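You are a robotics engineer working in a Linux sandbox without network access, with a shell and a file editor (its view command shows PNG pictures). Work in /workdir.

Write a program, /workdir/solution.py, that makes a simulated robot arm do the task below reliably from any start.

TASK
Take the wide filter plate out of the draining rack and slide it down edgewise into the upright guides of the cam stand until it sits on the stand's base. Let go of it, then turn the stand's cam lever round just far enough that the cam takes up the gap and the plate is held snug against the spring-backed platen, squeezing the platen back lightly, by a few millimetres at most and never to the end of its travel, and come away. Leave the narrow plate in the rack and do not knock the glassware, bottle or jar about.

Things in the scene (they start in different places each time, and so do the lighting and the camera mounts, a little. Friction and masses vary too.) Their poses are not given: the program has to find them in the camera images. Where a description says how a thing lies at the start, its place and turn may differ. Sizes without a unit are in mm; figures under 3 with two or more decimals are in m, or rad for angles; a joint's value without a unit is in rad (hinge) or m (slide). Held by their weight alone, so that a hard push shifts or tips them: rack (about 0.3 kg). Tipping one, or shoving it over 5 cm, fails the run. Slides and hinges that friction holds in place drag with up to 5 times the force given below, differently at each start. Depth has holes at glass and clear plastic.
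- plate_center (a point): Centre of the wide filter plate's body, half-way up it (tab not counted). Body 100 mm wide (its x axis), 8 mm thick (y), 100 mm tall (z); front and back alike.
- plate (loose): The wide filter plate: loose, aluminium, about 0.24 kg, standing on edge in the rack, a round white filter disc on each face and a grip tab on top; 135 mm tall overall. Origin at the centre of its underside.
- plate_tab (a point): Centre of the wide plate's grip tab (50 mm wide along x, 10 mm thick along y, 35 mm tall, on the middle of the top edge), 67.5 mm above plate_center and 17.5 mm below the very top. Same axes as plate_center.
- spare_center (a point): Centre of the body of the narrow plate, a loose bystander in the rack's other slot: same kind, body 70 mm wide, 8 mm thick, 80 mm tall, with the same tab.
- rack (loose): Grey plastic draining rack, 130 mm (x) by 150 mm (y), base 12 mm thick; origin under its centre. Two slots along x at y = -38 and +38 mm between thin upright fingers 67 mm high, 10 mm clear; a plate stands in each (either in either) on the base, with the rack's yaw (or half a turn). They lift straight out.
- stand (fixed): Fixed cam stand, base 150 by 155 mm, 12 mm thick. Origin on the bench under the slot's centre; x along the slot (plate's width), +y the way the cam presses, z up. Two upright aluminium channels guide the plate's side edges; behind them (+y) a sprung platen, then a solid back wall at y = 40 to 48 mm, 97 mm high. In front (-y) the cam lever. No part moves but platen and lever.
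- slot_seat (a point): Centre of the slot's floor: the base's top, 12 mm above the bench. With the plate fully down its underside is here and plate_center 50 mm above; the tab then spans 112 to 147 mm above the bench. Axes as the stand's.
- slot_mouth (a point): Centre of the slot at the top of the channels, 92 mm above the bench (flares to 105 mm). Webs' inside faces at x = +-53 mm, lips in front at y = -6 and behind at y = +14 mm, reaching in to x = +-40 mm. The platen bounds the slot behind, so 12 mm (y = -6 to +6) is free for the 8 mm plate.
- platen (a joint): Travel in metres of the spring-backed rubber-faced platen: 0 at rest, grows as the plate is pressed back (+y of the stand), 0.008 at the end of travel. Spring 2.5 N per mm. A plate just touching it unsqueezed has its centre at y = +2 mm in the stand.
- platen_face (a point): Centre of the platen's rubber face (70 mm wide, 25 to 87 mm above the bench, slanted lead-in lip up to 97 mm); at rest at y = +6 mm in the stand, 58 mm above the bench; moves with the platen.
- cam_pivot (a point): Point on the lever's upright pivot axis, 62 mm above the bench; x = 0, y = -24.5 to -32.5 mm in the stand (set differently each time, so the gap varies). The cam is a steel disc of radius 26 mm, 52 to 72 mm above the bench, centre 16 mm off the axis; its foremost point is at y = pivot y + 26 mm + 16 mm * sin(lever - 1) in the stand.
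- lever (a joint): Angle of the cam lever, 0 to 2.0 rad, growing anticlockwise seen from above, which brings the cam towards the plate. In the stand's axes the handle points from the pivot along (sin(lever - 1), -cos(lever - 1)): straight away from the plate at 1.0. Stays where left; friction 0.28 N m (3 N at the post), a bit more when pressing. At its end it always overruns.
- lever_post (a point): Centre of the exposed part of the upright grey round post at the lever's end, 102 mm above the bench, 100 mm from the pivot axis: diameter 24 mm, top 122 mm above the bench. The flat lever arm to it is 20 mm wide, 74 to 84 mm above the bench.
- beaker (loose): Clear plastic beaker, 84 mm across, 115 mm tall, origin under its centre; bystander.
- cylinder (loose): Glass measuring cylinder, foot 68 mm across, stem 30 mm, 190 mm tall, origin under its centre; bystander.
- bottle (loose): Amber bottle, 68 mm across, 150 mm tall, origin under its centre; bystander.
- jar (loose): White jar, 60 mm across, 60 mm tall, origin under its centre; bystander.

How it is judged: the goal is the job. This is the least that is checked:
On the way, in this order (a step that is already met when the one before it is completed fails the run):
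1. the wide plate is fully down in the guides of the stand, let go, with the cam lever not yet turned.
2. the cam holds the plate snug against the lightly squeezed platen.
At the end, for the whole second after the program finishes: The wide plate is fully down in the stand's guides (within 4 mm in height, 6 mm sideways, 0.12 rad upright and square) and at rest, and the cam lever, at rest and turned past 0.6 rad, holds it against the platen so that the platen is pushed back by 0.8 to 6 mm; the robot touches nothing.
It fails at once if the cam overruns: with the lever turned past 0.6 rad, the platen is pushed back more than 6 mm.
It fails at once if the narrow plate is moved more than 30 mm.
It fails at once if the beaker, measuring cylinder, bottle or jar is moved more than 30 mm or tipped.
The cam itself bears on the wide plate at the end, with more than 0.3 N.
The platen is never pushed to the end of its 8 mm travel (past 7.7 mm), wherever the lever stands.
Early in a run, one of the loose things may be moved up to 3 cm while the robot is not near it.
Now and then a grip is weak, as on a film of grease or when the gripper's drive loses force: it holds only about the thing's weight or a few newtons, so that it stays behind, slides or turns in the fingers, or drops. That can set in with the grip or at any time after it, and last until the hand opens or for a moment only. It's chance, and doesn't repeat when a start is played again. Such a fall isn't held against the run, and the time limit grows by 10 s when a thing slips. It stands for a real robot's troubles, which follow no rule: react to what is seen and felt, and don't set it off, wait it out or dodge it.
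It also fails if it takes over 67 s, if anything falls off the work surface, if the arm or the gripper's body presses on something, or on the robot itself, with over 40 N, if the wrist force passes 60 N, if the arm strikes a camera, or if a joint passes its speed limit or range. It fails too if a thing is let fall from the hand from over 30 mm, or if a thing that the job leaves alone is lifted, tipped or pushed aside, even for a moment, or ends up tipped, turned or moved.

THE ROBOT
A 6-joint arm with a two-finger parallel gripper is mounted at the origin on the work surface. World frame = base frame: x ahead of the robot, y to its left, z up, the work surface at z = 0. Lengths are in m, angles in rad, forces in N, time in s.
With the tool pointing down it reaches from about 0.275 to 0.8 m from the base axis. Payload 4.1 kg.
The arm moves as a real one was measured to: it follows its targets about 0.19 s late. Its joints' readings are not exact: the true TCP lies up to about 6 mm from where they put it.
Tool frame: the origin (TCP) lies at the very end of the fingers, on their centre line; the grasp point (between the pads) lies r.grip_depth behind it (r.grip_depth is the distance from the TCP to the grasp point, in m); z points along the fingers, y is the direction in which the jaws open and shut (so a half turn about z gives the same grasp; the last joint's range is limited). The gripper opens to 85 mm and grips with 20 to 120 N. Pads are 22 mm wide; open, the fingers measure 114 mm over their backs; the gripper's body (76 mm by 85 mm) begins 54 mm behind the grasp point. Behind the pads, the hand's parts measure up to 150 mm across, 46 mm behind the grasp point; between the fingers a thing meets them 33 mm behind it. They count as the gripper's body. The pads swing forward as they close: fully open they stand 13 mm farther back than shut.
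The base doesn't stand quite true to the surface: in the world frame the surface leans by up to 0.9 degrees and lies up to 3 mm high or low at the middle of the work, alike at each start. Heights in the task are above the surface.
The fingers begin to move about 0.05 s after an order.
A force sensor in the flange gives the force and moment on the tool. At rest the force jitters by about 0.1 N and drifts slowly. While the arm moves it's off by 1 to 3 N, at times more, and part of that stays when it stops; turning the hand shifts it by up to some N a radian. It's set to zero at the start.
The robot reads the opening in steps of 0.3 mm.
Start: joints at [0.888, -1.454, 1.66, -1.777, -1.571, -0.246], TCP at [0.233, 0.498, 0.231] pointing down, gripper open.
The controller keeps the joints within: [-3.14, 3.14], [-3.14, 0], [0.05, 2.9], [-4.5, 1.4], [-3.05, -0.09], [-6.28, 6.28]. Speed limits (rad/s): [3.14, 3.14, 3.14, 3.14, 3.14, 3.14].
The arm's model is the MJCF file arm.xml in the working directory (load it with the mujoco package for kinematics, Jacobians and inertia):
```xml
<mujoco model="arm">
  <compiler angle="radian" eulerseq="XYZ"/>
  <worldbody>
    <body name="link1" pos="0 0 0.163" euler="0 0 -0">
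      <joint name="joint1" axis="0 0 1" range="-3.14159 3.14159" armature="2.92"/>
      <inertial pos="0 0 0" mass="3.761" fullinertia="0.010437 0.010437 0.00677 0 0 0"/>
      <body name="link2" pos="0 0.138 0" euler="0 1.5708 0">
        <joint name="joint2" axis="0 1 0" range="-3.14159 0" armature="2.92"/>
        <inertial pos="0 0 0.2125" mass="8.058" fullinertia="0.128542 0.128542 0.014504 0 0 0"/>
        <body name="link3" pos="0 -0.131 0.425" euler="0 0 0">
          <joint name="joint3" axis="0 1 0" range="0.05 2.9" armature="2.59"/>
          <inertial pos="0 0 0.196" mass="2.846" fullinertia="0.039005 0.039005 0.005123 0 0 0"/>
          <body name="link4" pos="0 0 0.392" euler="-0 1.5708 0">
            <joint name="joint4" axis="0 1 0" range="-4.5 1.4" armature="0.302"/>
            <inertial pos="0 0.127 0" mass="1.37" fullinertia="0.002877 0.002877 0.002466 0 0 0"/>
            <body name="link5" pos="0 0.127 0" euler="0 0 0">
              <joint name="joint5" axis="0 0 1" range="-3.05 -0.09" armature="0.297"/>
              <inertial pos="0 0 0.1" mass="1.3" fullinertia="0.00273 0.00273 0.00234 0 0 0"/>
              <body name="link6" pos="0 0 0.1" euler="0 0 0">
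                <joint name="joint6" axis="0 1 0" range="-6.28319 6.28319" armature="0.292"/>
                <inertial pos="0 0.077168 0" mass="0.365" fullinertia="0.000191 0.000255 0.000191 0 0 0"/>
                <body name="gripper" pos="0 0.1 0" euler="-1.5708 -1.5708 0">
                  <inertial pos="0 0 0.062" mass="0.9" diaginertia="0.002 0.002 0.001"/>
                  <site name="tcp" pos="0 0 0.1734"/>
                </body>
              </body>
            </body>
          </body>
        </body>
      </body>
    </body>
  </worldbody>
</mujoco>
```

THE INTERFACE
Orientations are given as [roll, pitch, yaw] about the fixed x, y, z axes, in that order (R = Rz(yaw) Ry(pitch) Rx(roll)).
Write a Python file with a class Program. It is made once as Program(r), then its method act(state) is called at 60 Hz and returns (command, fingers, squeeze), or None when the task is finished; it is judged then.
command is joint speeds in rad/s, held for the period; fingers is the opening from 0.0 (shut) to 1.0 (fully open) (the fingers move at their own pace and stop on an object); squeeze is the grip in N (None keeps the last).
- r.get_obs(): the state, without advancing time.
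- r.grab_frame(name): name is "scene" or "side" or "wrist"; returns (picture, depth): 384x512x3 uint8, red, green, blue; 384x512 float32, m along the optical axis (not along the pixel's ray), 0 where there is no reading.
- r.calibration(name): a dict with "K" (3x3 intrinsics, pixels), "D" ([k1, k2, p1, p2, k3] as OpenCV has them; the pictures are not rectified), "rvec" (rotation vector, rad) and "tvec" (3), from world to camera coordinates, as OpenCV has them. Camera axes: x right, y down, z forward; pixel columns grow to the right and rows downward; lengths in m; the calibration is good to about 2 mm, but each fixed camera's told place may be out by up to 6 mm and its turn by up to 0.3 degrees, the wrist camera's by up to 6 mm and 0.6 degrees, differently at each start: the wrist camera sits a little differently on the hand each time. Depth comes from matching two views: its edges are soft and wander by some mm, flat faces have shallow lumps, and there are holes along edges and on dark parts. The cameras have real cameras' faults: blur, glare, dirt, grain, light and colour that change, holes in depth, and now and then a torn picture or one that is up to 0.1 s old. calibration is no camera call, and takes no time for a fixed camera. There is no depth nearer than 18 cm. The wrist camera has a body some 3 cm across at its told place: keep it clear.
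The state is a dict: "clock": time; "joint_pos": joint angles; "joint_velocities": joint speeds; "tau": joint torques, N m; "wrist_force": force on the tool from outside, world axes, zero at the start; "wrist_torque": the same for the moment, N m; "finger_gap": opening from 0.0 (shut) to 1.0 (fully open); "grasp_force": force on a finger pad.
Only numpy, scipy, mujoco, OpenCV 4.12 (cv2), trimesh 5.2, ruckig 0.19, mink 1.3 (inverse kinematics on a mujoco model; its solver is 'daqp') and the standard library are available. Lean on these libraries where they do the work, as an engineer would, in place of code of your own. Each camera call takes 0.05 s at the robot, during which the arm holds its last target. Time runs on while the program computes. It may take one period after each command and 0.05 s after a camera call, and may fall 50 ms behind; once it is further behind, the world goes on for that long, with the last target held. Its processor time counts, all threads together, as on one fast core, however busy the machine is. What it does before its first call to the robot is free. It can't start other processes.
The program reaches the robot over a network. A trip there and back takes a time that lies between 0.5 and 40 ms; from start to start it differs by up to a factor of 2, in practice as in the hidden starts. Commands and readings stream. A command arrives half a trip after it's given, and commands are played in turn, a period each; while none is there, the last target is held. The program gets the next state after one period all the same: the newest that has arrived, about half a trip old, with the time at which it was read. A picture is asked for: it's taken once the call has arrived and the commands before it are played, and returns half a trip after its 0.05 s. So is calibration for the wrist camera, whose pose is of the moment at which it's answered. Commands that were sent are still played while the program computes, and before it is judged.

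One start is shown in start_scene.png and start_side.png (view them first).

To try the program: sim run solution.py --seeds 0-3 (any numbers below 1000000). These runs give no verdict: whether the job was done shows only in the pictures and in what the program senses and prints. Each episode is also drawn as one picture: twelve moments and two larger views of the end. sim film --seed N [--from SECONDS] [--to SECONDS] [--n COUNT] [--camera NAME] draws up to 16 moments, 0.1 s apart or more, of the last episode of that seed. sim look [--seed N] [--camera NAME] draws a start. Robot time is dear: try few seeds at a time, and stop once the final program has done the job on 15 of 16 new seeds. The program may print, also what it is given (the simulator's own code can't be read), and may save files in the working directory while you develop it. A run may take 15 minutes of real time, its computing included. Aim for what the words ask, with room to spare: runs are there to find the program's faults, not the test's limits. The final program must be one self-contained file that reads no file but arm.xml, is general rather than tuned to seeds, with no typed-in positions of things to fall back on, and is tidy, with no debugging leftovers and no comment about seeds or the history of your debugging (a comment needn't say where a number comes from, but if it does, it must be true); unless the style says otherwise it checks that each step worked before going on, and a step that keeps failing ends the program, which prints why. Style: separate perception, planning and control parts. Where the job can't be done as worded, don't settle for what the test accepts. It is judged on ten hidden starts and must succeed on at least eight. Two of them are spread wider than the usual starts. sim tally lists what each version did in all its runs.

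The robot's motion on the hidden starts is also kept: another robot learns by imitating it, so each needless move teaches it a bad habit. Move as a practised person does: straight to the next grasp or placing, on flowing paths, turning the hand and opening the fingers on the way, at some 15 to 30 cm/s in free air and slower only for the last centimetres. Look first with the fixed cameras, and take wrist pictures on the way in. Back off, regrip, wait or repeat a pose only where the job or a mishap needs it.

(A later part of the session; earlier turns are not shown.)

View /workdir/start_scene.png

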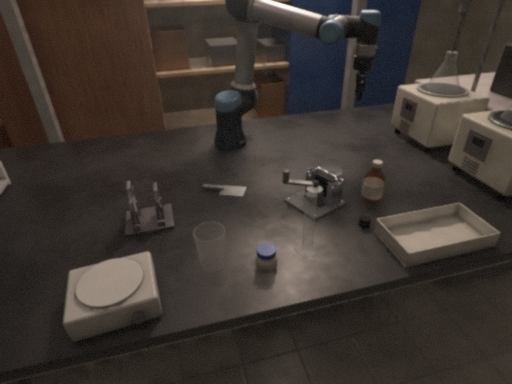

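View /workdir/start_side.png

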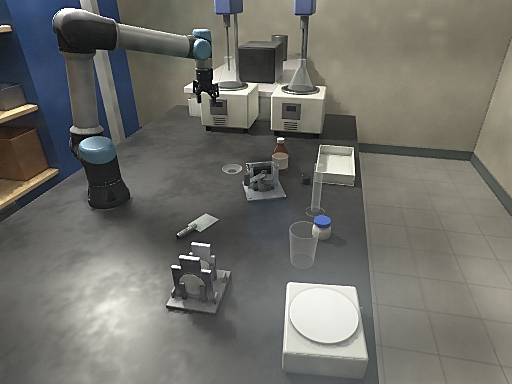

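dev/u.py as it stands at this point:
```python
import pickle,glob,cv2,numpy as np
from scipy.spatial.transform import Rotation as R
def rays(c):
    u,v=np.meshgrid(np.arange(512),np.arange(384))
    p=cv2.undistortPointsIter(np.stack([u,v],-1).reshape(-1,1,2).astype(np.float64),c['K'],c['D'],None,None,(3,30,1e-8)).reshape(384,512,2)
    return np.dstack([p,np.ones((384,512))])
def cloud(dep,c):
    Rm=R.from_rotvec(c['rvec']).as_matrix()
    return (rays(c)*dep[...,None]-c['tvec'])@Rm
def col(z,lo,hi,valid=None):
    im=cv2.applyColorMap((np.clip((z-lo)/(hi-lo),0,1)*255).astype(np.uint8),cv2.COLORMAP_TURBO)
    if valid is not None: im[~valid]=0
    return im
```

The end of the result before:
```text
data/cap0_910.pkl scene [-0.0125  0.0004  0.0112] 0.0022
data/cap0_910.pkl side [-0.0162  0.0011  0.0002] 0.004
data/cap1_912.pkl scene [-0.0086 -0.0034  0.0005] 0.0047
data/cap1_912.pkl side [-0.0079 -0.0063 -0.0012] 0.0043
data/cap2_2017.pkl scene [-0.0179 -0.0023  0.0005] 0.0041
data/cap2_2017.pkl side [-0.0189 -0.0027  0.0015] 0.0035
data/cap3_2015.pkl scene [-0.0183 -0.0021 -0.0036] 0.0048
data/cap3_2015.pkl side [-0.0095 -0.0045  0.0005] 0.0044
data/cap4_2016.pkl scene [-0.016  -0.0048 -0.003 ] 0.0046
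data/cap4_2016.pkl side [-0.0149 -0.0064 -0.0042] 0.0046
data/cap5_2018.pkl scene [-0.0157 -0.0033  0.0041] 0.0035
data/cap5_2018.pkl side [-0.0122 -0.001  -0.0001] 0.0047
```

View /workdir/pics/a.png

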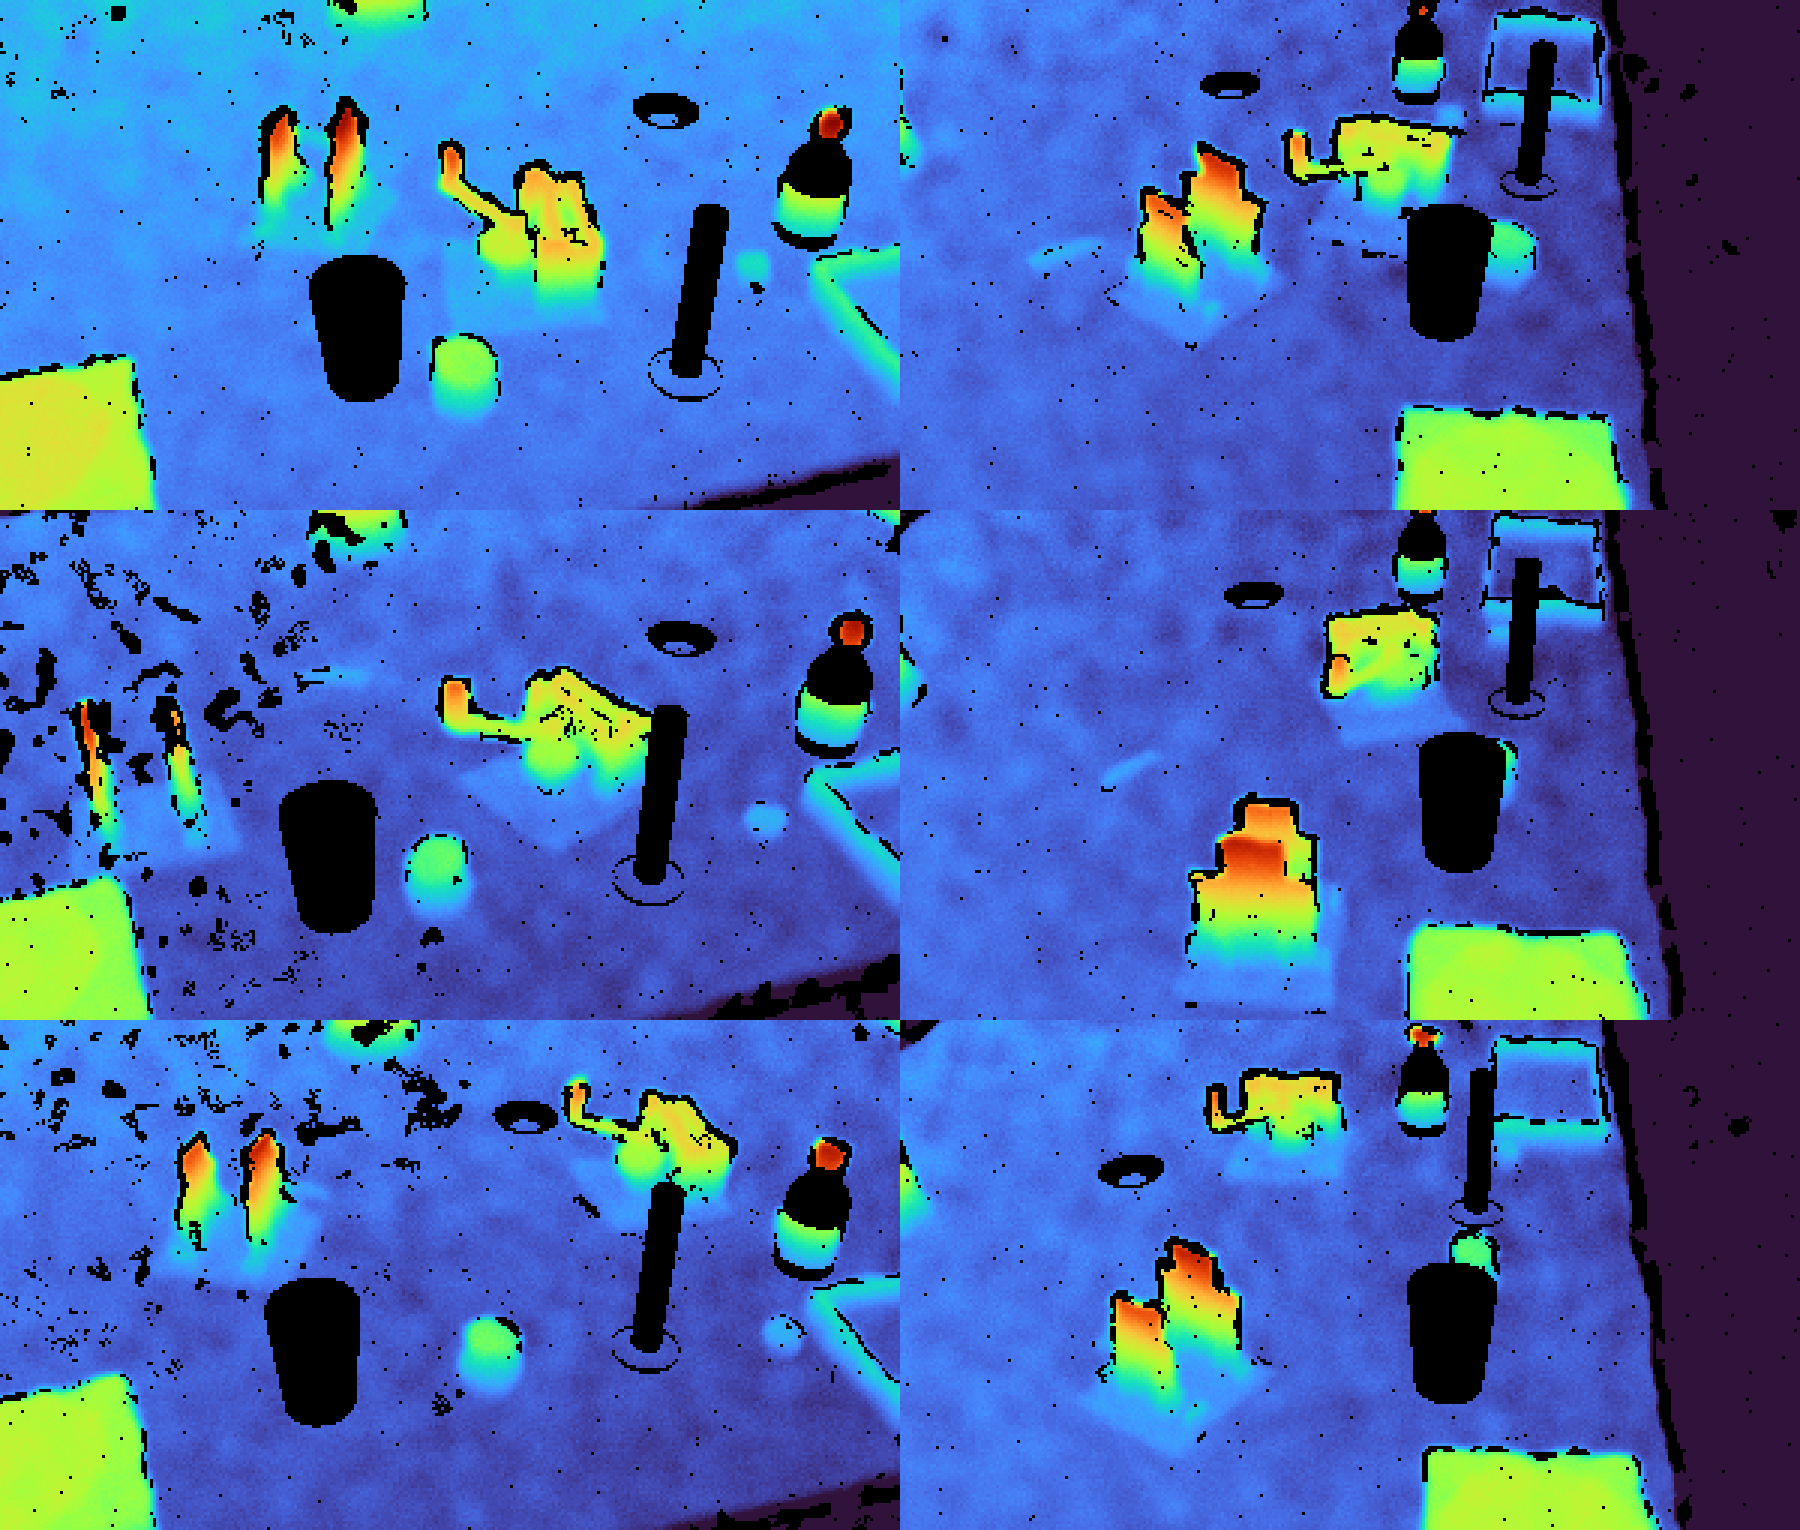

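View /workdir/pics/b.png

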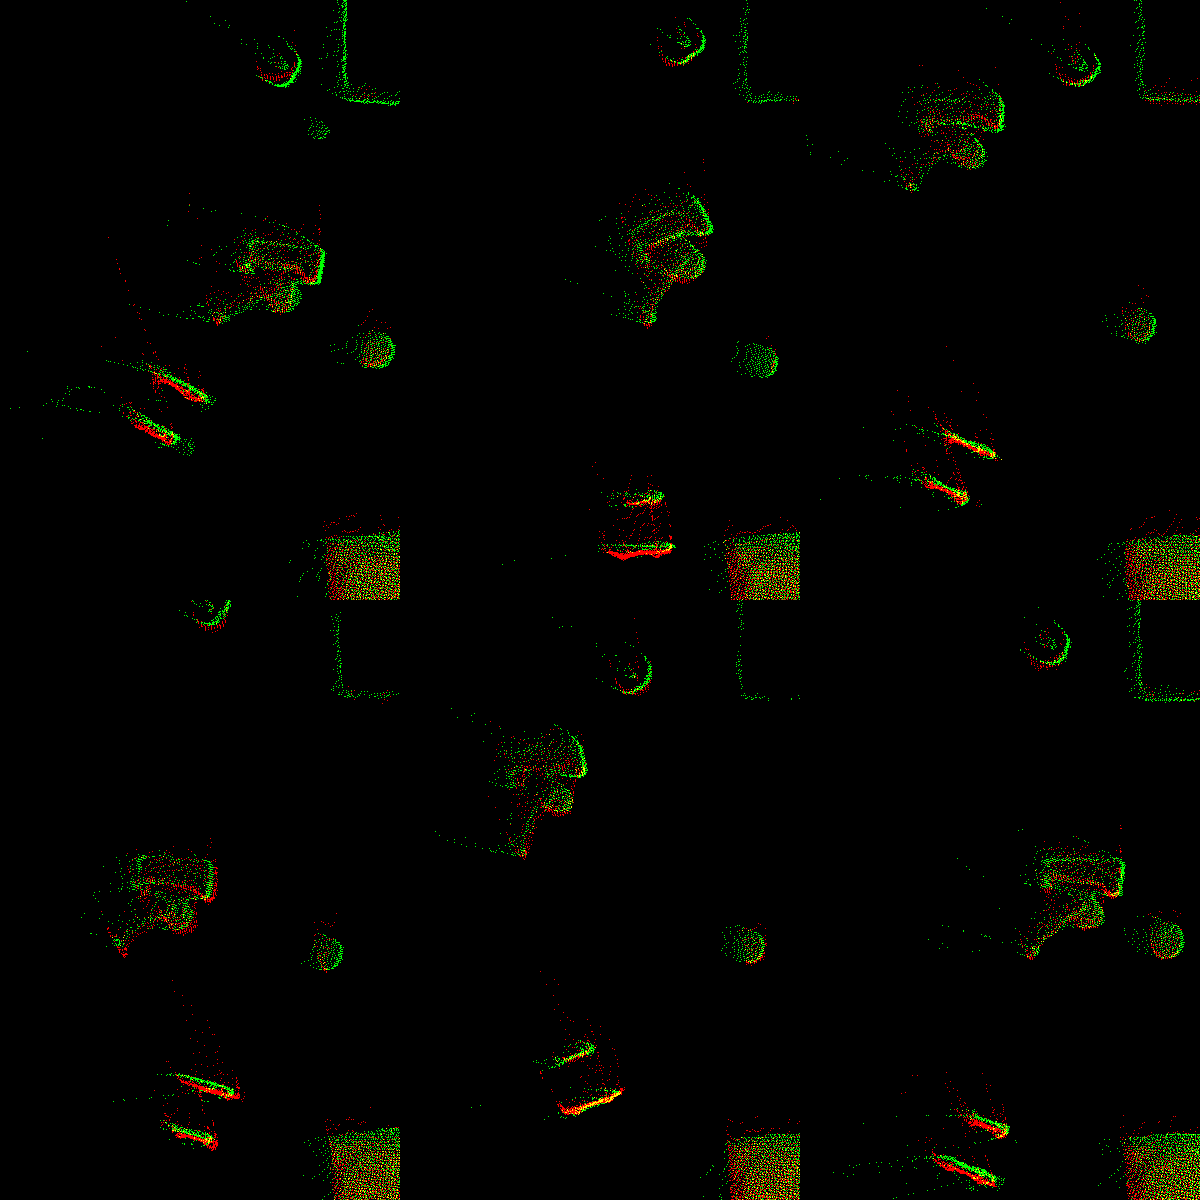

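```bash
cd /workdir; python -c "
import cv2,pickle,glob,numpy as np
print(cv2.imread('pics/look_1.png').shape,cv2.imread('pics/look_2.png').shape)
fs=sorted(glob.glob('data/cap*'))
def c(i,cam,u,v):
    d=pickle.load(open(fs[i],'rb')); im=np.mean([x[0] for x in d[cam]],0)[v-40:v+40,u-45:u+45]
    return cv2.resize((255*(im/im.max())**.7).astype(np.uint8),None,fx=6,fy=6,interpolation=cv2.INTER_CUBIC)[...,::-1]
cv2.imwrite('pics/a.png',np.vstack([np.hstack([c(0,'side',278,200),c(6,'side',295,205),c(0,'side',220,220)]),np.hstack([c(6,'scene',270,220),c(7,'scene',312,195),c(7,'side',190,272)])]))
"; sim look --camera x
```

View /workdir/pics/a.png

```text
(384, 512, 3) (384, 512, 3)
refused: cameras: scene, side, wrist
```

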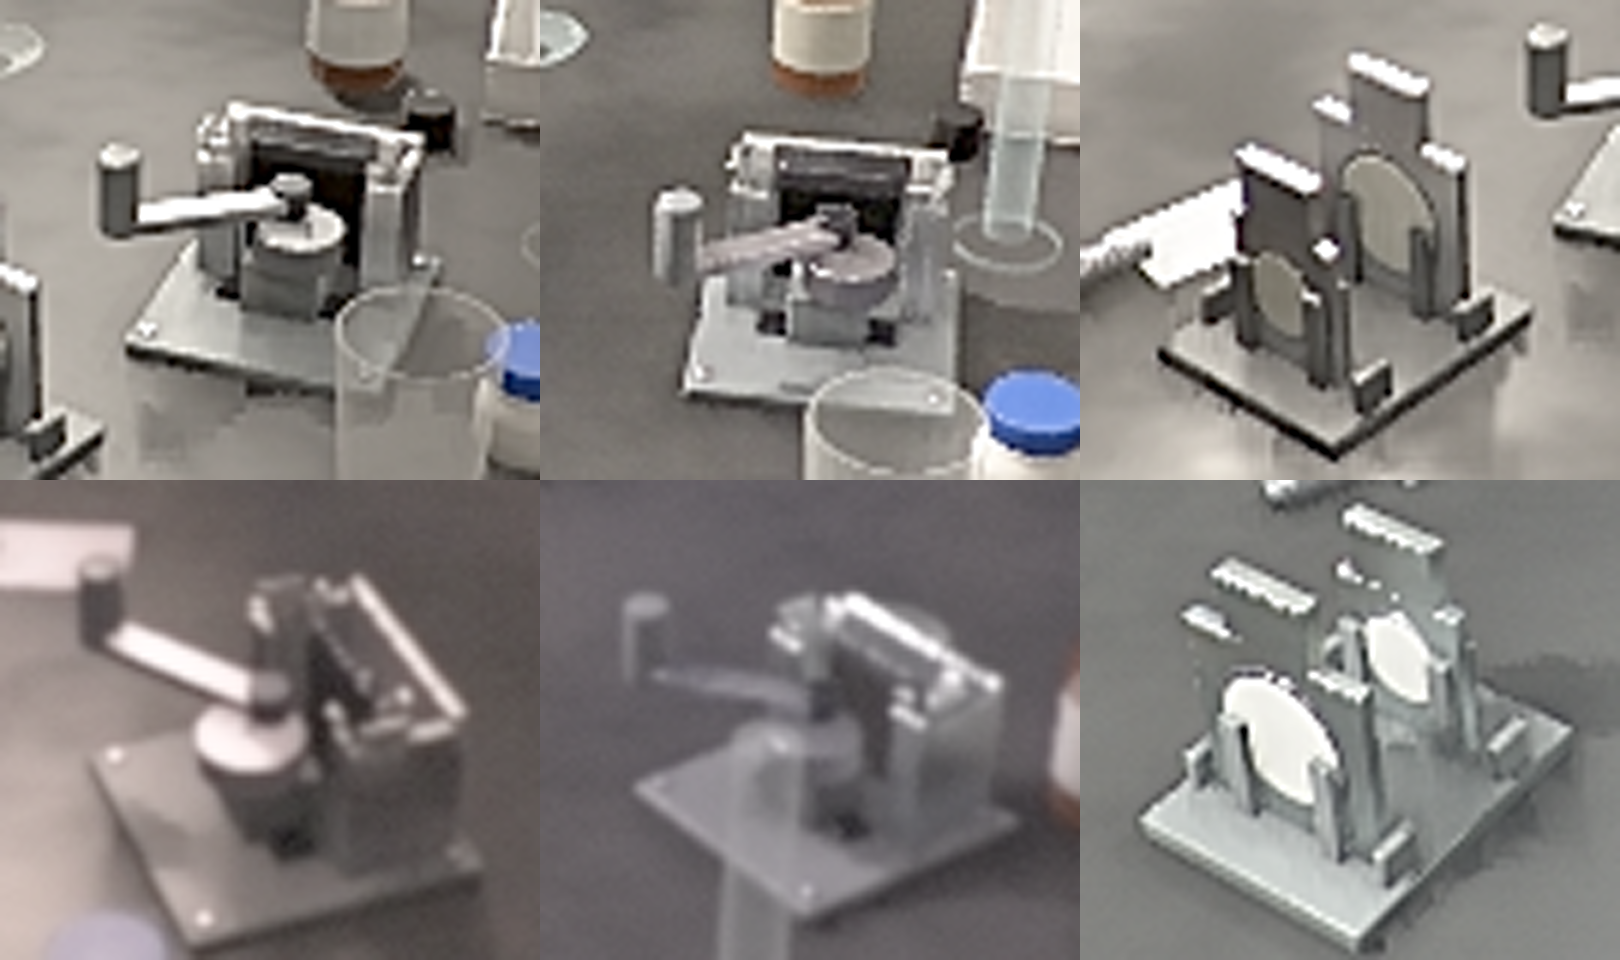

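```bash
cd /workdir; cat > dev/coarse.py <<'E'
import numpy as np, cv2, time
from scipy import fft
from scipy.spatial.transform import Rotation as Rot
from u import *
def rotz(a): c,s=np.cos(a),np.sin(a); return np.array([[c,-s,0],[s,c,0],[0,0,1.]])
def box(x0,x1,y0,y1,z0,z1): return np.array([x0,x1,y0,y1,z0,z1])*1e-3
def boxdist(P,boxes):
    d=np.full(len(P),1.)
    for b in boxes:
        q=np.maximum(b[::2]-P,P-b[1::2]); d=np.minimum(d,np.linalg.norm(np.maximum(q,0),axis=1)+np.minimum(q.max(1),0))
    return d
RACK=[box(-50,50,34,42,12,112),box(-25,25,33,43,112,147),box(-35,35,-42,-34,12,92),box(-25,25,-43,-33,92,127)]
STAND=[box(-58,58,-10,48,12,98),box(-12,36,-60,-12,12,72),box(-86,-62,-104,-80,74,122),box(-62,-30,-90,-50,74,84),box(-30,0,-65,-25,74,84)]
CELL=.005; X0,Y0=.15,-.6; NX,NY=160,240
LAY=np.array([.028,.055,.08,.105,.13,.16,.22])
def clean(dep,c):
    P=cloud(dep,c); k=np.ones((3,3),np.uint8)
    spread=cv2.dilate(dep,k)-cv2.erode(np.where(dep>0,dep,9).astype(np.float32),k)
    return P[(dep>0)&(spread<.035)]
def plane(P):
    t=P[(abs(P[:,2])<.03)&(P[:,0]>.25)&(P[:,0]<.85)&(abs(P[:,1])<.45)][::7]
    A=np.c_[t[:,:2],np.ones(len(t))];m=np.ones(len(t),bool)
    for tol in(.015,.008,.006):
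        k=np.linalg.lstsq(A[m],t[m,2],rcond=None)[0];m=abs(A@k-t[:,2])<tol
    return k
def templates(boxes,foot,n=48):
    g=(np.arange(-28,29))*CELL; X,Y=np.meshgrid(g,g,indexing='ij');T=[]
    for a in np.arange(n)*2*np.pi/n:
        L=[]
        for z in (LAY[1:]+LAY[:-1])/2:
            P=np.c_[X.ravel(),Y.ravel(),np.full(X.size,z)]@rotz(a)
            d=boxdist(P,boxes); w=np.clip(1.5-np.maximum(d,0)/.008,-1,1)*(np.hypot(X,Y).ravel()<.14)
            w=np.where(w<0,w*(boxdist(P*[1,1,0],[foot])<=0)*.7,w)
            A=np.zeros((NX,NY),np.float32);A[:57,:57]=w.reshape(57,57);L.append(np.roll(A,(-28,-28),(0,1)))
        T.append(np.conj(fft.rfft2(np.array(L))))
    return np.array(T)
TR=templates(RACK,box(-85,85,-85,85,-1,1));TS=templates(STAND,box(-90,90,-110,75,-1,1))
def detect(frames):
    occ=np.zeros((len(LAY)-1,NX,NY),np.float32);ks=[];Ps=[]
    for dep,c in frames:
        P=clean(dep,c);k=plane(P);ks.append(k);P[:,2]-=P[:,:2]@k[:2]+k[2]
        i=np.round((P[:,0]-X0)/CELL).astype(int);j=np.round((P[:,1]-Y0)/CELL).astype(int);l=np.searchsorted(LAY,P[:,2])-1
        m=(i>=0)&(i<NX)&(j>=0)&(j<NY)&(l>=0)&(l<len(LAY)-1); occ[l[m],i[m],j[m]]=1;Ps.append(P[m])
    F=fft.rfft2(occ);out=[]
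    for T in(TR,TS):
        S=fft.irfft2((T*F).sum(1));res=[]
        for _ in range(3):
            a,i,j=np.unravel_index(S.argmax(),S.shape);res.append((X0+i*CELL,Y0+j*CELL,(a*2*np.pi/len(T)+np.pi)%(2*np.pi)-np.pi,S.max()));S[:,max(i-20,0):i+20,max(j-20,0):j+20]=-1
        out.append(np.array(res))
    return out,np.mean(ks,0)
if __name__=='__main__':
    np.set_printoptions(precision=3,suppress=True,linewidth=200)
    for f in sorted(glob.glob('data/cap*')):
        d=pickle.load(open(f,'rb'));t=time.time()
        o,k=detect([(d[c][0][1],d[c+'_cal']) for c in('scene','side')]);print(f,'R',o[0].ravel(),'\n    S',o[1].ravel(),k,time.time()-t)
E
python dev/coarse.py
```

```text
data/cap0_910.pkl R [  0.495  -0.16   -0.524 365.38    0.67    0.05   -2.225  92.092   0.65    0.37   -2.88   72.064] 
    S [  0.665   0.04   -0.262 649.822   0.87   -0.5    -1.44  548.722   0.865  -0.4     0.262 513.174] [-0.018 -0.001  0.015] 0.33991217613220215
data/cap1_912.pkl R [  0.61   -0.34   -3.011 287.287   0.82    0.265   0.     60.66    0.645   0.39   -2.487  60.654] 
    S [  0.66    0.085   0.393 636.353   0.875  -0.49   -1.309 541.755   0.865  -0.39    0.916 483.48 ] [-0.013 -0.004  0.006] 0.250931978225708
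data/cap2_2017.pkl R [  0.485  -0.25   -0.393 348.346   0.49    0.27   -2.094 100.295   0.8    -0.025   2.094  58.893] 
    S [  0.825  -0.49   -1.833 677.44    0.495   0.265   0.    556.981   0.855  -0.39    0.916 552.948] [-0.016 -0.003  0.009] 0.21671271324157715
data/cap3_2015.pkl R [  0.55   -0.315  -0.262 410.087   0.51    0.02   -2.225 101.731   0.62    0.43    1.178  68.59 ] 
    S [  0.51    0.015  -0.131 649.879   0.865  -0.41    0.654 647.593   0.805  -0.515  -2.749 529.921] [-0.013 -0.001  0.004] 0.20882439613342285
data/cap4_2016.pkl R [  0.52   -0.27   -2.749 308.463   0.47    0.195  -1.963 131.26    0.635   0.3     0.785  54.334] 
    S [  0.86   -0.415   0.393 610.36    0.47    0.185   0.262 538.018   0.81   -0.52   -2.618 511.23 ] [-0.014 -0.007  0.002] 0.20120906829833984
data/cap5_2018.pkl R [  0.515  -0.37    2.749 414.685   0.67    0.025  -2.356 121.724   0.84   -0.08    1.047  56.132] 
    S [  0.67    0.02    0.    641.586   0.87   -0.5    -1.44  591.478   0.795  -0.4     1.702 555.622] [-0.017 -0.003  0.01 ] 0.2045741081237793
data/cap6_3969.pkl R [  0.475  -0.265   0.131 283.893   0.71    0.04   -2.094  85.439   0.87    0.265   0.     54.668] 
    S [  0.71    0.03    0.    682.435   0.87   -0.415   0.524 579.914   0.81   -0.52   -2.618 501.291] [-0.011 -0.005  0.006] 0.18969130516052246
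data/cap7_3975.pkl R [  0.475  -0.35    2.749 413.588   0.585   0.195  -1.963  88.689   0.87    0.265   0.     64.461] 
    S [  0.59    0.19    0.131 594.648   0.87   -0.41    0.393 591.586   0.8    -0.515  -2.88  540.641] [-0.015 -0.007  0.003] 0.1922616958618164
data/cap8_3972.pkl R [  0.445  -0.285   2.88  370.173   0.68    0.14   -2.487 103.735   0.65    0.4    -2.88   69.579] 
    S [  0.685   0.13   -0.262 598.732   0.86   -0.405   0.393 562.715   0.8    -0.51   -2.749 498.12 ] [-0.015 -0.004  0.007] 0.2419445514678955
data/cap9_3978.pkl R [  0.585  -0.235  -0.393 382.868   0.535   0.145  -1.833  92.504   0.15    0.535   1.571  66.699] 
    S [  0.54    0.13    0.262 636.112   0.86   -0.41    0.393 606.633   0.805  -0.515  -2.487 529.089] [-0.014  0.001  0.007] 0.24477601051330566
```

```bash
cd /workdir; sed -i 's|/.008,-1,1)|/.008,-3,1)|' dev/coarse.py; python dev/coarse.py | grep S; cat > dev/explore.py <<'E'
import sys; sys.path.insert(0,'/workdir/dev')
import numpy as np, pickle, os, mujoco
from coarse import *
DT=1/60
m=mujoco.MjModel.from_xml_path('/workdir/arm.xml');d=mujoco.MjData(m)
def fk(q):
    d.qpos[:]=q;mujoco.mj_kinematics(m,d);mujoco.mj_comPos(m,d);return d.site_xpos[0].copy(),d.site_xmat[0].reshape(3,3).copy()
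def ik(q,p,R):
    q=q.copy();J=np.zeros((6,6))
    for _ in range(4):
        p0,R0=fk(q);mujoco.mj_jacSite(m,d,J[:3],J[3:],0)
        q+=np.linalg.solve(J,np.r_[p-p0,Rot.from_matrix(R@R0.T).as_rotvec()])
    return q
class Program:
    def __init__(s,r):
        s.r=r;s.g=s.run();s.log=[];s.views=[];s.f=1.;s.sq=40
    def act(s,st):
        s.st=st
        v=next(s.g,None)
        if v is None:
            pickle.dump(dict(log=s.log,views=s.views,fixed=s.fixed,o=s.o,k=s.k),open(f'/workdir/data/ex_{s.o[1][0][0]:.3f}_{s.o[1][0][1]:.3f}.pkl','wb'));return None
        s.log.append((st,s.q.copy(),s.f))
        return v,s.f,s.sq
    def move(s,p,yaw,tilt=0,T=None):
        R=rotz(yaw+s.off)@np.diag([1.,-1,-1]); R=Rot.from_rotvec(tilt*rotz(yaw)[:,1]).as_matrix()@R
        p0,R0=fk(s.q);w=Rot.from_matrix(R@R0.T).as_rotvec()
        T=T or max(.5,np.linalg.norm(p-p0)/.2,np.linalg.norm(w)/1.)
        n=int(T/DT)
        for i in range(1,n+1):
            t=i/n;u=t**3*(10-15*t+6*t*t)
            q=ik(s.q,p0+(p-p0)*u,Rot.from_rotvec(w*u).as_matrix()@R0);v=(q-s.q)/DT;s.q=q;yield v
    def wait(s,T):
        for _ in range(int(T/DT)): yield np.zeros(6)
    def snap(s,name):
        yield from s.wait(.5)
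        fr=s.r.grab_frame('wrist');c=s.r.calibration('wrist');s.views.append((name,fr,c,s.r.get_obs()))
    def run(s):
        r=s.r;s.q=s.st['joint_pos'].copy()
        s.fixed={c:(r.grab_frame(c),r.calibration(c)) for c in('scene','side')}
        s.o,s.k=detect([(f[1],c) for f,c in s.fixed.values()])
        c=r.calibration('wrist');p,R=fk(s.q);Rc=Rot.from_rotvec(c['rvec']).as_matrix()
        t=R.T@(-Rc.T@c['tvec']-p);print('cam',t,R.T@Rc.T);s.off=0 if t[0]>0 else np.pi
        yield from s.snap('start')
        def at(o,x,y,z): return np.r_[o[:2],s.k[:2]@o[:2]+s.k[2]]+rotz(o[2])@[x,y,z]
        S=s.o[1][0];K=s.o[0][0].copy()
        for i,(x,y,z,a,tl) in enumerate([(-.03,0,.25,.5,0),(-.03,0,.2,0,0),(-.04,0,.14,0,0),(0,-.03,.15,0,0),(0,-.06,.15,1.57,0),(0,-.1,.15,1.57,-.5),(0,-.02,.16,1.57,.4),(-.02,-.02,.16,0,.4),(-.06,-.02,.17,0,-.45),(0,-.05,.24,0,0)]):
            yield from s.move(at(S,x,y,z),S[2]+a,tl);yield from s.snap(f'stand{i}')
        y0=(K[2]+np.pi/2)%np.pi-np.pi/2; sg=1 if abs(y0-K[2])<.1 else -1;K[2]=y0
        for i,(x,y,z,a,tl) in enumerate([(-.02,.1,.25,0,0),(-.02,.038*sg,.22,0,0),(0,.038*sg,.17,0,0),(0,-.06,.18,1.57,-.4),(0,.038*sg,.18,0,0),(0,.038*sg,.127,0,0)]):
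            yield from s.move(at(K,x,y,z),K[2]+a,tl);yield from s.snap(f'rack{i}')
        s.f=0.;yield from s.wait(1.);yield from s.snap('grip')
        yield from s.move(at(K,0,.038*sg,.26),K[2],T=1.5);yield from s.snap('lift')
        yield from s.move(at(S,0,0,.26),S[2]);yield from s.snap('over')
        yield from s.move(at(S,0,0,.235),S[2]);yield from s.snap('over2')
E
sim run dev/explore.py --seeds 1; ls pics data
```

```text
    S [  0.665   0.04   -0.262 648.353   0.805  -0.49   -2.094 471.949   0.87   -0.39    0.393 396.688] [-0.018 -0.001  0.015] 0.27852940559387207
    S [  0.66    0.085   0.393 634.389   0.87   -0.41    0.654 459.644   0.81   -0.515  -2.225 369.459] [-0.013 -0.004  0.006] 0.22277522087097168
    S [  0.82   -0.495  -1.963 580.747   0.495   0.265   0.    555.049   0.855  -0.395   0.916 483.706] [-0.016 -0.003  0.009] 0.1993401050567627
    S [  0.51    0.015  -0.131 647.801   0.865  -0.405   0.654 559.772   0.805  -0.51   -2.749 472.523] [-0.013 -0.001  0.004] 0.1575930118560791
    S [  0.47    0.185   0.262 538.018   0.86   -0.415   0.393 500.85    0.805  -0.52   -2.487 432.078] [-0.014 -0.007  0.002] 0.1945483684539795
    S [  0.67    0.02    0.    639.224   0.805  -0.5    -2.225 491.453   0.855  -0.4     0.916 460.476] [-0.017 -0.003  0.01 ] 0.19680142402648926
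    S [  0.71    0.03    0.    679.813   0.87   -0.41    0.654 484.334   0.805  -0.515  -2.749 440.77 ] [-0.011 -0.005  0.006] 0.25557827949523926
    S [  0.585   0.195   0.262 592.527   0.87   -0.415   0.654 490.223   0.8    -0.52   -2.749 440.898] [-0.015 -0.007  0.003] 0.20839142799377441
    S [  0.685   0.14   -0.131 594.319   0.87   -0.405   0.654 470.419   0.8    -0.51   -2.749 419.332] [-0.015 -0.004  0.007] 0.2438352108001709
    S [  0.535   0.135   0.393 635.305   0.865  -0.405   0.524 511.43    0.805  -0.51   -2.487 470.705] [-0.014  0.001  0.007] 0.24486970901489258
seed 1: ran (36.78 s, 0.23 s of it while the program computed)
  peaks (forces smoothed over 0.04 s; joint_speed as a share of its limit): {'wrist_N': 3.78, 'joint_speed': 0.75}
  printed:
    cam [ 0.07431549  0.01195196 -0.14322314] [[-9.14701980e-04 -9.57637673e-01 -2.87974392e-01]
     [ 9.99999027e-01 -1.17924080e-03  7.45150710e-04]
     [-1.05317554e-03 -2.87973430e-01  9.57637820e-01]]
seed 1 drawn, picture: /workdir/pics/film_11_1.png
1 run
data:
cap0_910.pkl
cap1_912.pkl
cap2_2017.pkl
cap3_2015.pkl
cap4_2016.pkl
cap5_2018.pkl
cap6_3969.pkl
cap7_3975.pkl
cap8_3972.pkl
cap9_3978.pkl
ex_0.655_0.090.pkl

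pics:
a.png
all_scene.png
all_side.png
all_wrist.png
b.png
film_11_1.png
look_1.png
look_2.png
```

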